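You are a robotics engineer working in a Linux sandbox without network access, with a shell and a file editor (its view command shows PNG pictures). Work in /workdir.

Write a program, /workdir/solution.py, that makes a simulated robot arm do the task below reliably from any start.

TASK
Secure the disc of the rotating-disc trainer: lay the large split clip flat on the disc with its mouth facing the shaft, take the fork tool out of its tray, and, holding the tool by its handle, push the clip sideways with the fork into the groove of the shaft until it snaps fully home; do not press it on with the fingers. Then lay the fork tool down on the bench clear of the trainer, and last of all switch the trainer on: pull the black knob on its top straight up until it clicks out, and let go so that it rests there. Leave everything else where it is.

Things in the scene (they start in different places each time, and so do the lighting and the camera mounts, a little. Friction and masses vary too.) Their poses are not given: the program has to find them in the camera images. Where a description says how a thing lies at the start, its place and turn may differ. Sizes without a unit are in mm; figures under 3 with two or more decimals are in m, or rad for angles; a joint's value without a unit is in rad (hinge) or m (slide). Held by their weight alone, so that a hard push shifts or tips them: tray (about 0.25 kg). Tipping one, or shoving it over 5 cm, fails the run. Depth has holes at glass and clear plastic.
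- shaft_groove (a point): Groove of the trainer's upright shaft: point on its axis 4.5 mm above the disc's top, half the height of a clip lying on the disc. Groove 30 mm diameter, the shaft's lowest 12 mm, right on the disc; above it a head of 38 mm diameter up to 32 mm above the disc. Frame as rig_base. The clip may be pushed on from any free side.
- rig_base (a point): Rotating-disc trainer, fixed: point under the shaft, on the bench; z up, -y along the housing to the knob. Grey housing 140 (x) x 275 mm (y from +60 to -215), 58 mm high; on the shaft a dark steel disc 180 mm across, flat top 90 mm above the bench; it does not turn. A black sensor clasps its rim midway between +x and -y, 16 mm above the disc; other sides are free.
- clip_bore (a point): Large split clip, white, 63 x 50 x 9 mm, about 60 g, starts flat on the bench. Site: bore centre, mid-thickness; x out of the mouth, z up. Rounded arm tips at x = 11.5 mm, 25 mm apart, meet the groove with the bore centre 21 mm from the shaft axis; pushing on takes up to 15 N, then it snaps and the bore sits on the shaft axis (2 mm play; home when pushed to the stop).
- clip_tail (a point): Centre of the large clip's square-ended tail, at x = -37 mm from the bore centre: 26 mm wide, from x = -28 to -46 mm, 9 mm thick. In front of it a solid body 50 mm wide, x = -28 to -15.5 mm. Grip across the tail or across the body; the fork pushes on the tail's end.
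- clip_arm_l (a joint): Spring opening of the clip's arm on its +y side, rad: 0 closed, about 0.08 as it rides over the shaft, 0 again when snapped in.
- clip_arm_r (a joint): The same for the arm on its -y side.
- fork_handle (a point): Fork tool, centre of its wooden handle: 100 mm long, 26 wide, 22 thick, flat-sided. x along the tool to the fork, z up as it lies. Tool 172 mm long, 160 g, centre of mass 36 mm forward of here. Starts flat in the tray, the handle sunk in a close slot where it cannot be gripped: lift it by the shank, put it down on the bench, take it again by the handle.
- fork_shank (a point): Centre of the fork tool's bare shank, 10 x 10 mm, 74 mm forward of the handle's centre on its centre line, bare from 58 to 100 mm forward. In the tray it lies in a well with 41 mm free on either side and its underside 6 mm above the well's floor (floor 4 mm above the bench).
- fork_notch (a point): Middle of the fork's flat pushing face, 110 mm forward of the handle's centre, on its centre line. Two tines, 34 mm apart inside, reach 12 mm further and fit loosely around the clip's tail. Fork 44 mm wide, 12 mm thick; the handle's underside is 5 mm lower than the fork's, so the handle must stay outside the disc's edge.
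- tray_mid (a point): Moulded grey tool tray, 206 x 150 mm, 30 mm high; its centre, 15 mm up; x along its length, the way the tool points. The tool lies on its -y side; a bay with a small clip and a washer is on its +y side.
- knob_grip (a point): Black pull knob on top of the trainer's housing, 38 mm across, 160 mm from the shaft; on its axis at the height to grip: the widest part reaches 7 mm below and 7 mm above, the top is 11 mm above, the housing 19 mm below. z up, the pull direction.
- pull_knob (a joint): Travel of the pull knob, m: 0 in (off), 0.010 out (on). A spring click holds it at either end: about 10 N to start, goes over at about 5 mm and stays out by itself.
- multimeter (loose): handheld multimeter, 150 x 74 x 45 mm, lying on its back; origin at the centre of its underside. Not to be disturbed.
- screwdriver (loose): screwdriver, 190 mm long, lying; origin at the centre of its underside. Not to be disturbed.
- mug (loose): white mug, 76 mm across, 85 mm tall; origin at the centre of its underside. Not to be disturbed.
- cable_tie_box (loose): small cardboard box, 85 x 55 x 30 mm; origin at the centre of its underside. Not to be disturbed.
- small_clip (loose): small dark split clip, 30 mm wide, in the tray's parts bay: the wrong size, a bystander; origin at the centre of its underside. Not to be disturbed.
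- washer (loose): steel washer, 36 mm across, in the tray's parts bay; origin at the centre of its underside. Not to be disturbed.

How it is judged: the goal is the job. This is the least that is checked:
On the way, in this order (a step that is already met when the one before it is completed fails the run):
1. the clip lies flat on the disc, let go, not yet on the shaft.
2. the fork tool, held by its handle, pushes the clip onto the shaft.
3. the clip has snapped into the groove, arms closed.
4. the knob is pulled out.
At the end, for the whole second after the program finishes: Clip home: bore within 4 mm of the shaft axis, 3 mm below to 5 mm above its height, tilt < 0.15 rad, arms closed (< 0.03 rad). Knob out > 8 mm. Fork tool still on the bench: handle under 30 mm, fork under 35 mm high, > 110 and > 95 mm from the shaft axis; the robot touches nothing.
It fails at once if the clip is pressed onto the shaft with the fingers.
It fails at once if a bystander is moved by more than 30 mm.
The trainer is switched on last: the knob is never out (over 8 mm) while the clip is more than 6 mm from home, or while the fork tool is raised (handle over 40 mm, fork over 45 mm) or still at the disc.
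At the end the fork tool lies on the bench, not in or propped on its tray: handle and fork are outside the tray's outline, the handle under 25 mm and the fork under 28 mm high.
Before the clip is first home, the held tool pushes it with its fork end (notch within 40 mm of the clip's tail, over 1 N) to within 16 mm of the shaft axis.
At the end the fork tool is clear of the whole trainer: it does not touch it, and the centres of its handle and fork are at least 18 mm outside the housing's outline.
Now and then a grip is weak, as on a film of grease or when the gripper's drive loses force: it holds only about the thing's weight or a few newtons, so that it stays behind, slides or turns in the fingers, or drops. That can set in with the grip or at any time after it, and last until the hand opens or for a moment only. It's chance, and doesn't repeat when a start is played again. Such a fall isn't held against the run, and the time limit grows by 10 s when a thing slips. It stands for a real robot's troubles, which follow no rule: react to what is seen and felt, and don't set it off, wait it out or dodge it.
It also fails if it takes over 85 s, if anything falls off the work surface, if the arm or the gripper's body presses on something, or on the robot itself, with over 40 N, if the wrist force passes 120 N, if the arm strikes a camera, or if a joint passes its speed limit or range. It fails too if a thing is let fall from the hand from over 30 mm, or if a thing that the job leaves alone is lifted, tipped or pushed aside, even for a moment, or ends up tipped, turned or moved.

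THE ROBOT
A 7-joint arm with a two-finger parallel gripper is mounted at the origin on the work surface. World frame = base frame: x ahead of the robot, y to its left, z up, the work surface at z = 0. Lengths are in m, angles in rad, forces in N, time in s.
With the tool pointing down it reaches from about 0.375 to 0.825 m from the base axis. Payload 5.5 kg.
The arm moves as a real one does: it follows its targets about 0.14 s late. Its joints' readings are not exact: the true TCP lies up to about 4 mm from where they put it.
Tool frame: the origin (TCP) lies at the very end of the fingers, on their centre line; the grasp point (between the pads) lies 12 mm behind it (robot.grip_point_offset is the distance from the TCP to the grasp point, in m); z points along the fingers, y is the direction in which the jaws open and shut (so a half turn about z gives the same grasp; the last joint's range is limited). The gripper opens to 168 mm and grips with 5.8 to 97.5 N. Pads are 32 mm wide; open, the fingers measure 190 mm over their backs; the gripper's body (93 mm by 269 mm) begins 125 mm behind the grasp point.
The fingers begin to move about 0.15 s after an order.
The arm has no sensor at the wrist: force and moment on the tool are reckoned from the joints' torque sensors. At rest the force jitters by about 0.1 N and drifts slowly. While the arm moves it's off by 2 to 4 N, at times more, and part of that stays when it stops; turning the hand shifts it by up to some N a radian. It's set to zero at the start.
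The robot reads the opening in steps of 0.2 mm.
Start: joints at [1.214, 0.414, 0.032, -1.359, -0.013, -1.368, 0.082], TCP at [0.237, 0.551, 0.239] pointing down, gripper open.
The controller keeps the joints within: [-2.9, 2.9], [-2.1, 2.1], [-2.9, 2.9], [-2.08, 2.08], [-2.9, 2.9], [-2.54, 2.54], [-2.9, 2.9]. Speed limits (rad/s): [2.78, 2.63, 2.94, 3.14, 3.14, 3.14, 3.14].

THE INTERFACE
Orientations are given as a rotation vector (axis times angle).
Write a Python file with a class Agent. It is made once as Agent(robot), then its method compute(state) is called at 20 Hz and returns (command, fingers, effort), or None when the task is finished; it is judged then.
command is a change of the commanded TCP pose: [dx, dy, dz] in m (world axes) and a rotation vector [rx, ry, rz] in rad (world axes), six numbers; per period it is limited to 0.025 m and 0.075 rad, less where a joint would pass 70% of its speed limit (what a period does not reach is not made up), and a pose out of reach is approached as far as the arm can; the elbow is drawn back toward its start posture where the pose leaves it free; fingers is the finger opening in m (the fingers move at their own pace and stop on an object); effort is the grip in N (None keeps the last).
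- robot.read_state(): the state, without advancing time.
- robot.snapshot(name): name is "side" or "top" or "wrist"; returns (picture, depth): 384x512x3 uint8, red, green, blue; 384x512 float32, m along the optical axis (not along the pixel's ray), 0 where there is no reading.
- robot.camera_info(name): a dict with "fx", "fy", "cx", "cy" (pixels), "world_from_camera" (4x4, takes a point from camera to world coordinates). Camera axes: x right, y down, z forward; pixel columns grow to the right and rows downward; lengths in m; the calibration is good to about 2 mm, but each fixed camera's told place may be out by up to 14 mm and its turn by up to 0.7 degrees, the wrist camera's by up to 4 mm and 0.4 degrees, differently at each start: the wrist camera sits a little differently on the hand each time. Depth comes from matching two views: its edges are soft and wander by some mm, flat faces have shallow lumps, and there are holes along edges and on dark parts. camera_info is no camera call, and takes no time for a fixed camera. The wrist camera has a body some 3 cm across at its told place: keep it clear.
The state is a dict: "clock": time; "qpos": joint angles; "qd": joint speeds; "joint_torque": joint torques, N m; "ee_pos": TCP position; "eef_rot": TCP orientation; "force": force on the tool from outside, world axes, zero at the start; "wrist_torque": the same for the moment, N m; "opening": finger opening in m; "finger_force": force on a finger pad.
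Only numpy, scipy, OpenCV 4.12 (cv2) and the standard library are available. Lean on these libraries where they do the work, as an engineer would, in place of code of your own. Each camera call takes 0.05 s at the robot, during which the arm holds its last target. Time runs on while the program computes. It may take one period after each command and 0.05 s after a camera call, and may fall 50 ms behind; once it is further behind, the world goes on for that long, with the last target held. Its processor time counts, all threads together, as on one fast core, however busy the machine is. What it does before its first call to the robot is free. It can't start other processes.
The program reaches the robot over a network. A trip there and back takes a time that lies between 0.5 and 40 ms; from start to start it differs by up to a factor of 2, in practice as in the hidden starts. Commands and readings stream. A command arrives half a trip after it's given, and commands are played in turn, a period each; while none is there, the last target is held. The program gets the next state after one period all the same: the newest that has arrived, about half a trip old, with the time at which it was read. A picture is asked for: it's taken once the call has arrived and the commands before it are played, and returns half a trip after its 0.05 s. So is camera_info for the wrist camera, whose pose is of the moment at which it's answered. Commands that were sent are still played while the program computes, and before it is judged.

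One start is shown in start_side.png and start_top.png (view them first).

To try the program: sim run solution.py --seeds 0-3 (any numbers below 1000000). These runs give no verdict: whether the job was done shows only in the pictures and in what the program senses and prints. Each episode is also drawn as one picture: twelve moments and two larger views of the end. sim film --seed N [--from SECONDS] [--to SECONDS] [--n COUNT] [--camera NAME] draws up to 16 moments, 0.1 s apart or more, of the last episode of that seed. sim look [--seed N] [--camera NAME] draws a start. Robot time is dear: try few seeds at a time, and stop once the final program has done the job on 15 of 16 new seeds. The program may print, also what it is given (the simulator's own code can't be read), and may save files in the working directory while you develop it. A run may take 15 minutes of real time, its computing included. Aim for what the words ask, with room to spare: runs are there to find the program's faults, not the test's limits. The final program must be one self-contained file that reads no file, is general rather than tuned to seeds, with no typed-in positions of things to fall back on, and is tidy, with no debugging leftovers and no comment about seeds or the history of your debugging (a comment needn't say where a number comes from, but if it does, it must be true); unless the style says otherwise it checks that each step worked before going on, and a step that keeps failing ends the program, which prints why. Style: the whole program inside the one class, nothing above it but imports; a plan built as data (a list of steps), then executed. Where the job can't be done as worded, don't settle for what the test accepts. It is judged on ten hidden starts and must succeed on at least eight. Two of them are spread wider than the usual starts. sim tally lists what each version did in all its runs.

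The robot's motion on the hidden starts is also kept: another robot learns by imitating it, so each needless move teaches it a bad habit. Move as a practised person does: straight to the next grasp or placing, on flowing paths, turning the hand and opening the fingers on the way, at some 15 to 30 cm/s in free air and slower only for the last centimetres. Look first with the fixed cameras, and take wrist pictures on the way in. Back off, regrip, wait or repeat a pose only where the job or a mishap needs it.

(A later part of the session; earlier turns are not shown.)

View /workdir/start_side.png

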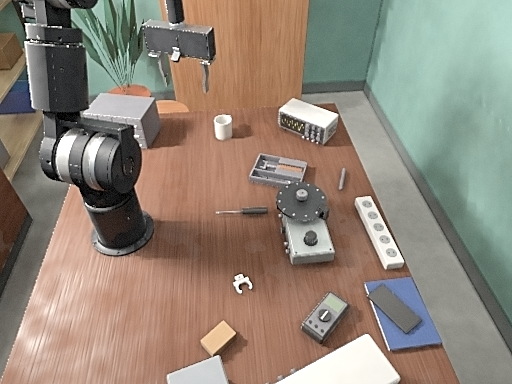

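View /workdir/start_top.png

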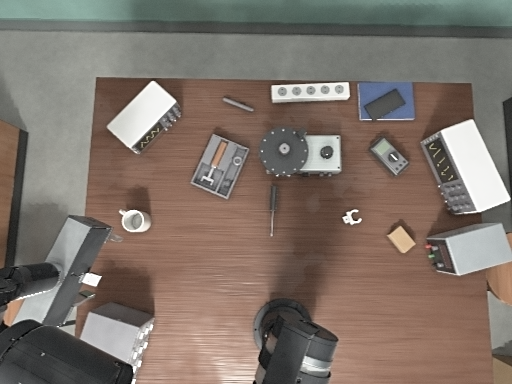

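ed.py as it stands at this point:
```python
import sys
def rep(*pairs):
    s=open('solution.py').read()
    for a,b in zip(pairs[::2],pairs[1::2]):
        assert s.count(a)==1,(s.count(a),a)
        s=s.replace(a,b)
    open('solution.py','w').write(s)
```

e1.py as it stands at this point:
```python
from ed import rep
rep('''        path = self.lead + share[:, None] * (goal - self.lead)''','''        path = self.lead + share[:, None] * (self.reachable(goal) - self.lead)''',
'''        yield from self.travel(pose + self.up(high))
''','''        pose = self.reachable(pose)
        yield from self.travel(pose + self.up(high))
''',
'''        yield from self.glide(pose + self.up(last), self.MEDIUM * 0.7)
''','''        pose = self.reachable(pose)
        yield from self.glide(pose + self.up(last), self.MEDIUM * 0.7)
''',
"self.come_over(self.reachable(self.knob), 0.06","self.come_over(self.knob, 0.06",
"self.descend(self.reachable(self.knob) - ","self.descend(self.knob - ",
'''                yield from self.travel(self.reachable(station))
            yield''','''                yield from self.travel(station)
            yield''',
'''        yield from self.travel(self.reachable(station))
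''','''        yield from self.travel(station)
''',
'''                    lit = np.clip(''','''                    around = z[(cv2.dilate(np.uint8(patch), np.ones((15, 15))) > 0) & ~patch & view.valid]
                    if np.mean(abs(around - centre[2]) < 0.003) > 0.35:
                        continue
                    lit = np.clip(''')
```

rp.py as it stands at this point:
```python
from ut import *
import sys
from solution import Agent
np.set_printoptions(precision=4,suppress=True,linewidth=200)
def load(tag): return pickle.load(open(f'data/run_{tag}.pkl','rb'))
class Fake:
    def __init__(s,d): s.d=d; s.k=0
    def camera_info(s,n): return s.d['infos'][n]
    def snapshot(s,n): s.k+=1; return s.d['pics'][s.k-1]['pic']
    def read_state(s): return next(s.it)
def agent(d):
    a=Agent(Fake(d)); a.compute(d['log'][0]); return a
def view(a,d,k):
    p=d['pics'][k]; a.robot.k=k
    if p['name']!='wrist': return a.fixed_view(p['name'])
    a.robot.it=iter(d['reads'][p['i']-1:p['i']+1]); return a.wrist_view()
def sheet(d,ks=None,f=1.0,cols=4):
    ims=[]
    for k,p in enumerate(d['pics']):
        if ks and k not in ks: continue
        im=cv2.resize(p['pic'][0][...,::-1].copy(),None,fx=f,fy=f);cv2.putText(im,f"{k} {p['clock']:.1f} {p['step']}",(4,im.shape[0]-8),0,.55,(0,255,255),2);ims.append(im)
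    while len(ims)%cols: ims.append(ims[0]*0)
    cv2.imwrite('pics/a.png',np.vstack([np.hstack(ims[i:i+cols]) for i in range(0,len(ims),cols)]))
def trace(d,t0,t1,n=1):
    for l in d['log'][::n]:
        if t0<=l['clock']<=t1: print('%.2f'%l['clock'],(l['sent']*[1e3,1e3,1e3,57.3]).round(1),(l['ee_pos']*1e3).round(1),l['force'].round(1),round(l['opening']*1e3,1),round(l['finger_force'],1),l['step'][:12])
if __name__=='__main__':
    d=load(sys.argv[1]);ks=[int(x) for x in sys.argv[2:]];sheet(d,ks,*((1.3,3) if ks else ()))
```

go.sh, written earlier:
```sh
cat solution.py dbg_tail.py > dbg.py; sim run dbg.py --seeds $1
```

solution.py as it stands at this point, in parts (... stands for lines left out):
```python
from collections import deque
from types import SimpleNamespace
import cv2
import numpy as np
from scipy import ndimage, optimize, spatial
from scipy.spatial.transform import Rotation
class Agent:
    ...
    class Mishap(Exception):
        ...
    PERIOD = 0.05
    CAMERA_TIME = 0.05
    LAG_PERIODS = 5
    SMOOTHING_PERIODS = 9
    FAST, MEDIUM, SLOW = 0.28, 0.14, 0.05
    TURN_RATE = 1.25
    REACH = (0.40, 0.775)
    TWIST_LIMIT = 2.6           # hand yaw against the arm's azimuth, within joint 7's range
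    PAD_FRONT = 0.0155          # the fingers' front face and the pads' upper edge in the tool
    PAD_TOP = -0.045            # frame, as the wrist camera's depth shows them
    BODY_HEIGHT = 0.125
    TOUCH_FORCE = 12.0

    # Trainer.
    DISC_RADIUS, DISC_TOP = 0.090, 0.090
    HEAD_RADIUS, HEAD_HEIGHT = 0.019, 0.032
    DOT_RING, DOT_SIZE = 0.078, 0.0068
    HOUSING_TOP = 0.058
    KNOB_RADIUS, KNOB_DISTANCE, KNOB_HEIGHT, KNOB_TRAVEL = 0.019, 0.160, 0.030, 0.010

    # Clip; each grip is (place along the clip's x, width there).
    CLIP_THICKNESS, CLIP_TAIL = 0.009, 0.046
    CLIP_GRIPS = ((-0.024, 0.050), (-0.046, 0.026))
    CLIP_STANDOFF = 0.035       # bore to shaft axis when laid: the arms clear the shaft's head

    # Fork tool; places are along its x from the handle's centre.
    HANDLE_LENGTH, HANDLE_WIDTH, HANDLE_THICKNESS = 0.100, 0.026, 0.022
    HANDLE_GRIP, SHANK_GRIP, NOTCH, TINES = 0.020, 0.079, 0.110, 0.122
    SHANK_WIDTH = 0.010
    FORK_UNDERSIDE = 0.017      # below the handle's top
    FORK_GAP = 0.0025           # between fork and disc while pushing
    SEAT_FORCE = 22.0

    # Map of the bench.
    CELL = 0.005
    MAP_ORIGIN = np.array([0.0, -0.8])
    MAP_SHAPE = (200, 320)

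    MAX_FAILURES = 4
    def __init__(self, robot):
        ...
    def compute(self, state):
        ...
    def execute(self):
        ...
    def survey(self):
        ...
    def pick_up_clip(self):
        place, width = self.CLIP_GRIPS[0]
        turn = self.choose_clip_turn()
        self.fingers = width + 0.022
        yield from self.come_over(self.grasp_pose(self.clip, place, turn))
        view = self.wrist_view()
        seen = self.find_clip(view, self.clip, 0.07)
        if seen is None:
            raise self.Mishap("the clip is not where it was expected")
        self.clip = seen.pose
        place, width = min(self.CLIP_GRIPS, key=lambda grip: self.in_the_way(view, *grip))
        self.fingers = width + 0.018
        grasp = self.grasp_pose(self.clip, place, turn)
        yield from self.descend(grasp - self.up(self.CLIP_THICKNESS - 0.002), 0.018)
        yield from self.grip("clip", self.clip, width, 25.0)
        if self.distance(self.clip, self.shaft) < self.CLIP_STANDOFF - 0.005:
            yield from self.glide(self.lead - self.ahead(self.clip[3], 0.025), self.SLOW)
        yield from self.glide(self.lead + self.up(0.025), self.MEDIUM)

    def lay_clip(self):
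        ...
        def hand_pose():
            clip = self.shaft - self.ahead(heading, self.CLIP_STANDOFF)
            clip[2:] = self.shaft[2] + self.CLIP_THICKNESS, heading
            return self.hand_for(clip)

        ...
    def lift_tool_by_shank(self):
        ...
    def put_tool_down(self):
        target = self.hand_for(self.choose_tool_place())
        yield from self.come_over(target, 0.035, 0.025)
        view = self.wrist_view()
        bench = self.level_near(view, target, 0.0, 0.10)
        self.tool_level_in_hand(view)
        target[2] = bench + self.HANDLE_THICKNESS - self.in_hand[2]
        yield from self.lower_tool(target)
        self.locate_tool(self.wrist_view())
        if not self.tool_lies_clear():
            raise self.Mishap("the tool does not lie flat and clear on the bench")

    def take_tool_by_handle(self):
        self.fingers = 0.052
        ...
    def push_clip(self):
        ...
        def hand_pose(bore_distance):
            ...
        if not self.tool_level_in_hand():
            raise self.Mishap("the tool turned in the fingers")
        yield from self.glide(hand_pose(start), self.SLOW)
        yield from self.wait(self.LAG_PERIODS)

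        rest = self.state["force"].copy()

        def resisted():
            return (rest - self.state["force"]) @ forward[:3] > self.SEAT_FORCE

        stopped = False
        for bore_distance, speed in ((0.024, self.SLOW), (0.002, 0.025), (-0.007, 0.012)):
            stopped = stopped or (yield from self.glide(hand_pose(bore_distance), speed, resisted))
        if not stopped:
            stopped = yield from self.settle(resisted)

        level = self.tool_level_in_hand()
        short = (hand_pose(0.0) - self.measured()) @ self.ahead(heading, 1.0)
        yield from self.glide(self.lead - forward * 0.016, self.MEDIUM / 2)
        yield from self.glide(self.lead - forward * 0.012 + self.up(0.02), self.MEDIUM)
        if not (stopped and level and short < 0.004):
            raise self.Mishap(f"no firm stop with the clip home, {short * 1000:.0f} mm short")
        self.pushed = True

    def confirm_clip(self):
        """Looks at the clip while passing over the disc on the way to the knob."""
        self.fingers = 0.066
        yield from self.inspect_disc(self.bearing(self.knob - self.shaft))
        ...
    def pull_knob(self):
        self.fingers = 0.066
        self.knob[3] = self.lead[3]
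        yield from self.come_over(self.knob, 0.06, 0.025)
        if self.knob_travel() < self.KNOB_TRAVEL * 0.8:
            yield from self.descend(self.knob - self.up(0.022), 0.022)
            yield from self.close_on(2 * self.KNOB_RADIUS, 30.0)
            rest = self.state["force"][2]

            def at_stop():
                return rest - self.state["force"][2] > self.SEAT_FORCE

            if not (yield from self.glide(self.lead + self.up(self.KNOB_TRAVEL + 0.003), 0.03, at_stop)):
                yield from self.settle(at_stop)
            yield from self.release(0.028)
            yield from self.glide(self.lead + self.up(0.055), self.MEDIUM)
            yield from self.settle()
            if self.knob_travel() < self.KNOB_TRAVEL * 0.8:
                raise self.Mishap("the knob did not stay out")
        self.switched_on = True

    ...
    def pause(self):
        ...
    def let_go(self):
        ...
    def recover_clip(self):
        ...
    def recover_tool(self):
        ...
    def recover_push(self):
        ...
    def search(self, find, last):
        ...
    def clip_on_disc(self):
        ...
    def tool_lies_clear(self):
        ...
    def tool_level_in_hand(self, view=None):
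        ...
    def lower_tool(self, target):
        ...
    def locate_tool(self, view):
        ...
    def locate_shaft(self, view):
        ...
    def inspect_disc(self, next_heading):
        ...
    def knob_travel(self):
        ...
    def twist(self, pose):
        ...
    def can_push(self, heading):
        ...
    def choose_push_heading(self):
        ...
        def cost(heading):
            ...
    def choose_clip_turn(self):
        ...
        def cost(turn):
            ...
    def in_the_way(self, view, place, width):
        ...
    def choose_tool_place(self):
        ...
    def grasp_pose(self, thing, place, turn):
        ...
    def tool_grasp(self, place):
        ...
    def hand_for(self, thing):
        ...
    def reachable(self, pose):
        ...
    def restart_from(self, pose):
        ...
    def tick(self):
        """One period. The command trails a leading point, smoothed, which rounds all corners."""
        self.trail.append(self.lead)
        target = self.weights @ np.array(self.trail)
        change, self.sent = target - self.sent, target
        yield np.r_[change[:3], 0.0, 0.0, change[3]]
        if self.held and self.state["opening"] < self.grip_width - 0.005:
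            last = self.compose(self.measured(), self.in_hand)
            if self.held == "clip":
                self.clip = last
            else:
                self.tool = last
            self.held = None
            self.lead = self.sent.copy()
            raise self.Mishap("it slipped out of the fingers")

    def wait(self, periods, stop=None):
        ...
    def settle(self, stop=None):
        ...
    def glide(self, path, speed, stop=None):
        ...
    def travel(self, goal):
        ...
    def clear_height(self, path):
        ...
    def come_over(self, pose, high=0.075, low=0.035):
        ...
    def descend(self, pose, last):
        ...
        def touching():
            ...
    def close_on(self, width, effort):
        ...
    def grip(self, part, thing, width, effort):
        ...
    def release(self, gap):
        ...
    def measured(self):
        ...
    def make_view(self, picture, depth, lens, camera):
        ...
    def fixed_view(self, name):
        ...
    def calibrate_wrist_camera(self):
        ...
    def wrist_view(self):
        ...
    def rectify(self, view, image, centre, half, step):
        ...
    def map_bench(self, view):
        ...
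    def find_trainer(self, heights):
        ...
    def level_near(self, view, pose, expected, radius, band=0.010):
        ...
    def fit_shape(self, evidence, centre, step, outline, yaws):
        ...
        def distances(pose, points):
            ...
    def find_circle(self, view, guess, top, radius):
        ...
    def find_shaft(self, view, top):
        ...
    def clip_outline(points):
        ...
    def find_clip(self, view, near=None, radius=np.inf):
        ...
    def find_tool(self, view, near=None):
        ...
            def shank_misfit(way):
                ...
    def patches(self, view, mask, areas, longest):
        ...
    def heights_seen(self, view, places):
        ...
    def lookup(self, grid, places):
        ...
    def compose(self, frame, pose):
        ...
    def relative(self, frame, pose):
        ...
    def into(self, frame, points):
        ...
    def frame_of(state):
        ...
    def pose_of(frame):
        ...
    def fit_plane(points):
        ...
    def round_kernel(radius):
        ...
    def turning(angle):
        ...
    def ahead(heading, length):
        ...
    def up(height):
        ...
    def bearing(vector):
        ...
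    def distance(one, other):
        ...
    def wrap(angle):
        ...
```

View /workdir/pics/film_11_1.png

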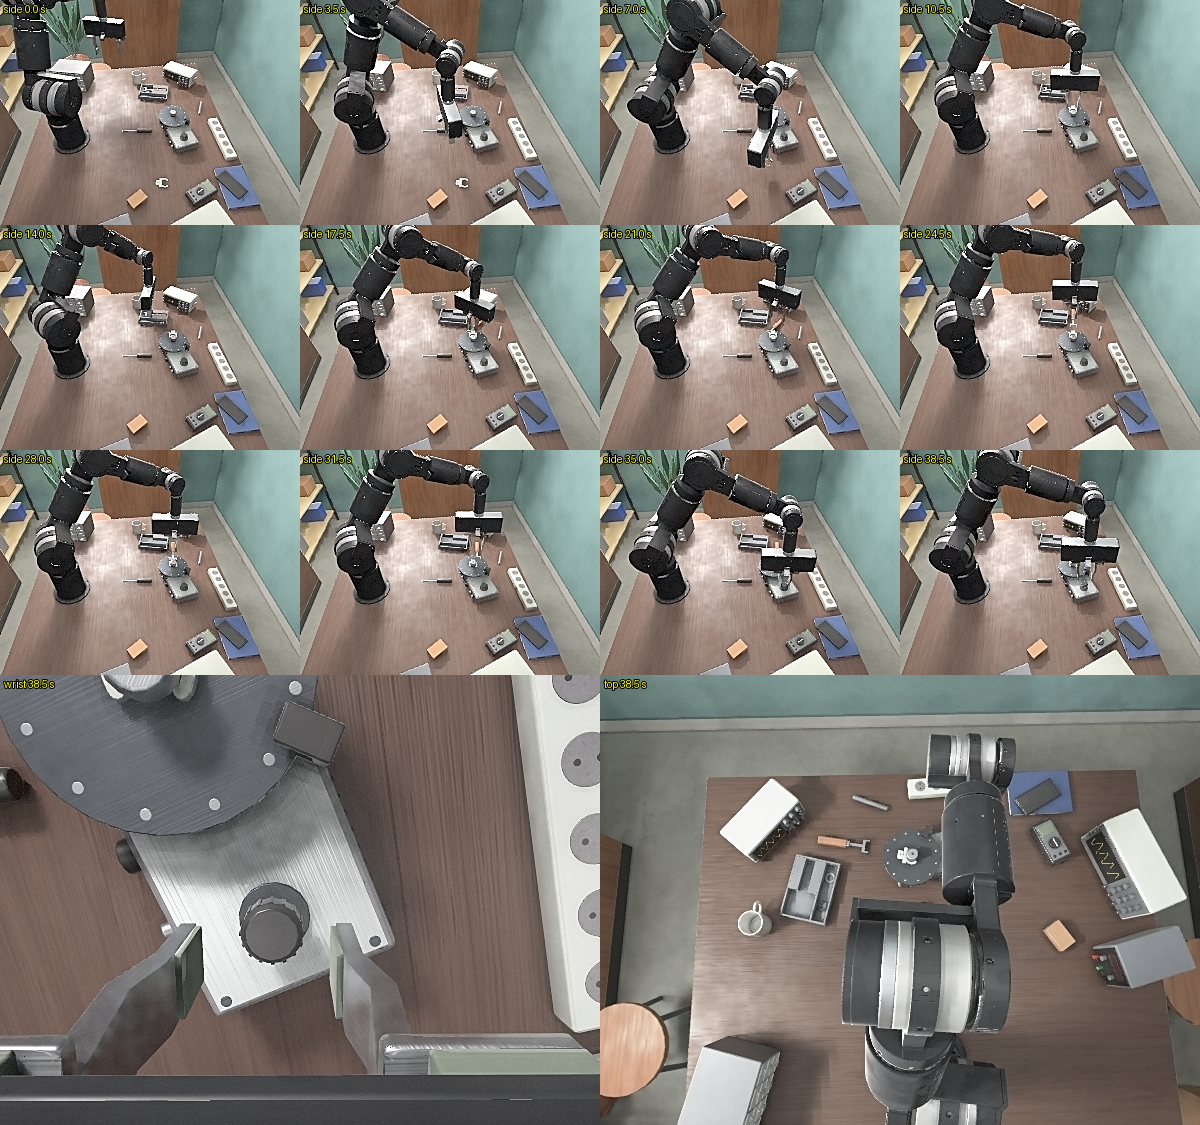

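```bash
cd /workdir; cat > e1.py <<'E'
from ed import rep
rep("self.CLIP_THICKNESS - 0.002), 0.018)","self.CLIP_THICKNESS - 0.0035), 0.016)",
"clip[2:] = self.shaft[2] + self.CLIP_THICKNESS, heading","clip[2:] = self.shaft[2] + self.CLIP_THICKNESS + 0.0007, heading",
"FORK_GAP = 0.0025 ","FORK_GAP = 0.003  ",
"    SEAT_FORCE = 22.0\n","    SEAT_FORCE, JAM_FORCE = 10.0, 30.0\n",
"0.019, 0.160, 0.030, 0.010","0.019, 0.160, 0.032, 0.010",
'''        def resisted():
            return (rest - self.state["force"]) @ forward[:3] > self.SEAT_FORCE

        stopped = False
        for bore_distance, speed in ((0.024, self.SLOW), (0.002, 0.025), (-0.007, 0.012)):
            stopped = stopped or (yield from self.glide(hand_pose(bore_distance), speed, resisted))
        if not stopped:
            stopped = yield from self.settle(resisted)

        level = self.tool_level_in_hand()
        short = (hand_pose(0.0) - self.measured()) @ self.ahead(heading, 1.0)
        yield from self.glide(self.lead - forward * 0.016, self.MEDIUM / 2)
        yield from self.glide(self.lead - forward * 0.012 + self.up(0.02), self.MEDIUM)
        if not (stopped and level and short < 0.004):
            raise self.Mishap(f"no firm stop with the clip home, {short * 1000:.0f} mm short")
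''','''        def way_left():
            return (hand_pose(0.0) - self.measured()) @ forward

        def must_stop():
            force = (rest - self.state["force"]) @ forward[:3]
            return (force > (self.SEAT_FORCE if way_left() < 0.004 else self.JAM_FORCE)
                    or self.state["finger_force"] < self.effort / 4)

        stopped = False
        for bore_distance, speed in ((0.022, self.SLOW), (0.0, 0.03), (-0.007, 0.02)):
            stopped = stopped or (yield from self.glide(hand_pose(bore_distance), speed, must_stop))
        stopped = stopped or (yield from self.settle(must_stop))
        home = self.tool_level_in_hand() and stopped and way_left() < 0.004
        yield from self.glide(self.lead - forward * 0.016, self.MEDIUM / 2)
        yield from self.glide(self.lead - forward * 0.012 + self.up(0.02), self.MEDIUM)
        if not home:
            raise self.Mishap("the fork did not get the clip to its stop")
''',
'''        if self.knob_travel() < self.KNOB_TRAVEL * 0.8:
            yield from self.descend(self.knob - self.up(0.022), 0.022)
            yield from self.close_on(2 * self.KNOB_RADIUS, 30.0)
            rest = self.state["force"][2]

            def at_stop():
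                return rest - self.state["force"][2] > self.SEAT_FORCE

            if not (yield from self.glide(self.lead + self.up(self.KNOB_TRAVEL + 0.003), 0.03, at_stop)):
                yield from self.settle(at_stop)
''','''        if self.knob_travel() < self.KNOB_TRAVEL / 2:
            yield from self.descend(self.knob - self.up(0.025), 0.022)
            rest = self.state["force"][2]
            yield from self.close_on(2 * self.KNOB_RADIUS, 30.0)
            out = self.measured() + self.up(self.KNOB_TRAVEL)

            def at_stop():
                return self.state["ee_pos"][2] > out[2] - 0.001 or rest - self.state["force"][2] > self.JAM_FORCE

            if not (yield from self.glide(out + self.up(0.004), 0.04, at_stop)):
                yield from self.wait(20, at_stop)
''',
"            if self.knob_travel() < self.KNOB_TRAVEL * 0.8:","            if self.knob_travel() < self.KNOB_TRAVEL * 0.7:",
"            self.lead = self.sent.copy()\n","",
'''            raise self.Mishap("the tool does not lie flat and clear on the bench")
''','''            raise self.Mishap("the tool does not lie flat and clear on the bench")
        if self.pushed:
            yield from self.glide(self.lead + self.up(0.03), self.MEDIUM)
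''')
E
python3 e1.py; rm data/run_*; sh go.sh 2-7
```

```text
seed 2: ran (34.76 s, 0.41 s of it while the program computed)
  peaks (forces smoothed over 0.04 s; joint_speed as a share of its limit): {'wrist_N': 53.47, 'joint_speed': 0.5}
  printed:
    Done after 33.4 s.
    tag 56432
seed 3: ran (33.52 s, 0.27 s of it while the program computed)
  peaks (forces smoothed over 0.04 s; joint_speed as a share of its limit): {'wrist_N': 37.79, 'joint_speed': 0.43}
  printed:
    Done after 32.2 s.
    tag 87935
seed 4: ran (33.2 s, 0.49 s of it while the program computed)
  peaks (forces smoothed over 0.04 s; joint_speed as a share of its limit): {'wrist_N': 18.85, 'joint_speed': 0.41}
  printed:
    Done after 31.8 s.
    tag 15520
seed 5: ran (34.28 s, 0.53 s of it while the program computed)
  peaks (forces smoothed over 0.04 s; joint_speed as a share of its limit): {'wrist_N': 29.53, 'joint_speed': 0.43}
  printed:
    Done after 32.9 s.
    tag 32868
seed 6: ran (54.21 s, 2.95 s of it while the program computed)
  peaks (forces smoothed over 0.04 s; joint_speed as a share of its limit): {'wrist_N': 26.8, 'joint_speed': 0.45}
  printed:
    27.2 s, see that the clip is home: the clip is not home
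    30.1 s, see that the clip is home: the clip is not home
    33.2 s, see that the clip is home: the clip is not home
    52.8 s, see that the clip is home: the clip is not home
    Giving up: 'see that the clip is home' keeps failing.
    tag 66235
seed 7: ran (34.04 s, 0.39 s of it while the program computed)
  peaks (forces smoothed over 0.04 s; joint_speed as a share of its limit): {'wrist_N': 50.54, 'joint_speed': 0.48}
  printed:
    Done after 32.7 s.
    tag 44473
seed 2 drawn, picture: /workdir/pics/film_17_2.png
seed 3 drawn, picture: /workdir/pics/film_17_3.png
seed 4 drawn, picture: /workdir/pics/film_17_4.png
seed 5 drawn, picture: /workdir/pics/film_17_5.png
seed 6 drawn, picture: /workdir/pics/film_17_6.png
seed 7 drawn, picture: /workdir/pics/film_17_7.png
6 run
```

```bash
cd /workdir; cat data/run_66235.txt | head -60; python3 rp.py 66235 3 4 12 13 14 15 16 17 18; cat > pk.py <<'E'
from rp import *
import glob
for f in sorted(glob.glob('data/run_*.pkl')):
    d=pickle.load(open(f,'rb'));o={};cur=None
    for l in d['log']:
        if l['step']!=cur: cur=l['step'];base=l['force'] if np.linalg.norm(l['force'])<10 else 0*l['force'];key='%s@%.0f'%(cur[:9],l['clock'])
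        v=np.linalg.norm(l['force'])
        if v>o.get(key,(0,))[0]: o[key]=(v,l['clock'])
    q=np.array([l['qpos'] for l in d['log']])
    print(f[9:14],' '.join('%s:%.0f(%.1f)'%(k,*v) for k,v in o.items() if v[0]>12),'q3 %.2f q4 %.2f q7 %.2f'%(abs(q[:,2]).max(),abs(q[:,3]).max(),abs(q[:,6]).max()))
E
python3 pk.py
```

View /workdir/pics/a.png

```text
0.00 >> survey the bench
0.00 clip [ 0.3685 -0.2156  0.009   2.8194] 0.0791 0.9355 rel shaft [-0.1719 -0.2795  0.081  -2.8194]
0.00 tool [ 0.4378  0.4017  0.026  -2.8109] 0.0000
0.54 >> pick up the clip
4.03 clip [ 0.3707 -0.2195  0.0073  2.8125] 0.0153 0.9247 rel shaft [-0.1666 -0.2836  0.0827 -2.8125]
5.78 gripped 0.0256 [-0.0456  0.      0.0057 -3.1416] err [-0.0003  0.0004 -0.0002 -0.    ]
5.97 >> lay the clip on the disc
8.06 shaft [ 0.6202 -0.011 ] 0.0879
8.06 clip None
9.44 clip [0.6159 0.0244 0.0972 4.805 ] 0.0119 0.9209 rel shaft [ 0.0356  0.0009 -0.0093  1.4782]
9.69 >> lift the tool by its shank
11.57 tool [ 0.4413  0.3953  0.0236 -2.8133] 0.0050 in hand [ 0.0751 -0.0036 -0.0865  3.0917]
13.53 gripped 0.0097 [0.079  0.     0.0172 3.1416] err [-0.0001  0.0004  0.0004  0.    ]
14.21 tool [ 0.4436  0.3968  0.0501 -2.8119] 0.0066 in hand [ 0.0818  0.0002  0.0174 -3.14  ]
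14.21 >> put the tool on the bench
15.34 tool [ 0.5435  0.2679  0.0611 -2.576 ] 0.0080 in hand [ 0.0814 -0.      0.0173  3.141 ]
16.73 tool [ 0.5501  0.2645  0.0199 -2.5498] 0.0073 in hand [ 0.0814  0.0002  0.0159 -3.14  ]
16.73 >> take the tool by its handle
18.48 gripped 0.0257 [ 0.0201  0.      0.0165 -3.1416] err [-0.0001  0.0001  0.0004 -0.    ]
18.73 >> push the clip home
20.06 tool [0.5983 0.2014 0.1379 4.7607] 0.0040 in hand [ 0.0184  0.      0.0168 -3.1406]
22.69 tool [0.6037 0.1446 0.1076 4.8258] 0.0049 in hand [ 0.0185  0.      0.0169 -3.1328]
23.14 >> lay the tool down
24.07 tool [0.5896 0.2439 0.066  4.8293] 0.0024 in hand [ 0.0186 -0.0002  0.0169 -3.1346]
25.51 tool [0.59   0.2444 0.0203 4.8223] 0.0023 in hand [ 0.019  -0.0006  0.0161 -3.1359]
25.76 >> see that the clip is home
27.19 shaft [ 0.6209 -0.0093] 0.0882
27.19 clip None
27.19 >> R:recover_clip
27.88 clip None
27.88 clip None
27.88 clip None
29.41 clip [ 0.62   -0.0101  0.097   4.8128] 0.0192 0.8046 rel shaft [-0.0006  0.001  -0.0088  1.4704]
29.41 >> see that the clip is home
30.15 shaft [ 0.6207 -0.0096] 0.0887
30.15 clip None
30.15 >> R:recover_clip
30.83 clip None
30.83 clip None
30.83 clip None
32.27 clip None
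32.27 clip None
32.27 clip [ 0.6221 -0.0098  0.1061  4.8477] 0.1894 0.7342 rel shaft [-0.0003 -0.0014 -0.0174  1.4355]
32.27 >> see that the clip is home
33.16 shaft [ 0.6201 -0.01  ] 0.0873
33.16 clip None
33.16 >> R:recover_clip
33.84 clip None
33.84 clip None
33.84 clip None
35.27 clip None
35.27 clip None
35.27 clip [ 0.6229 -0.0073  0.1042  4.8475] 0.2524 0.7289 rel shaft [ 0.0023 -0.0032 -0.0169  1.4357]
35.27 >> pick up the clip
36.95 clip [ 0.6203 -0.0104  0.0975  4.8028] 0.0069 0.7825 rel shaft [-0.0004 -0.0001 -0.0102  1.4803]
38.83 gripped 0.0254 [-0.0462  0.      0.0048 -3.1416] err [ 0.0002  0.0002  0.0007 -0.001 ]
39.53 >> lay the clip on the disc
40.12 shaft [ 0.6212 -0.0103] 0.0873
40.12 clip None
41.45 clip [0.6185 0.025  0.0972 4.8012] 0.0108 0.9287 rel shaft [ 0.0353 -0.0004 -0.0099  1.4819]
15520 lay the c@6:14(9.1) push the @19:20(22.6) pull the @27:20(30.5) q3 0.50 q4 1.83 q7 1.90
32868 lay the c@6:16(9.7) push the @20:19(23.6) pull the @28:30(31.0) q3 0.49 q4 1.83 q7 1.75
44473 push the @19:18(22.9) pull the @28:55(31.3) q3 0.56 q4 2.00 q7 2.07
56432 push the @20:20(24.2) pull the @29:57(32.1) q3 0.43 q4 1.89 q7 1.84
66235 push the @19:22(22.8) pick up t@35:13(39.4) push the @45:29(48.3) q3 0.50 q4 1.88 q7 1.73
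87935 push the @19:19(23.0) pull the @27:41(30.9) q3 0.61 q4 1.82 q7 1.83
```

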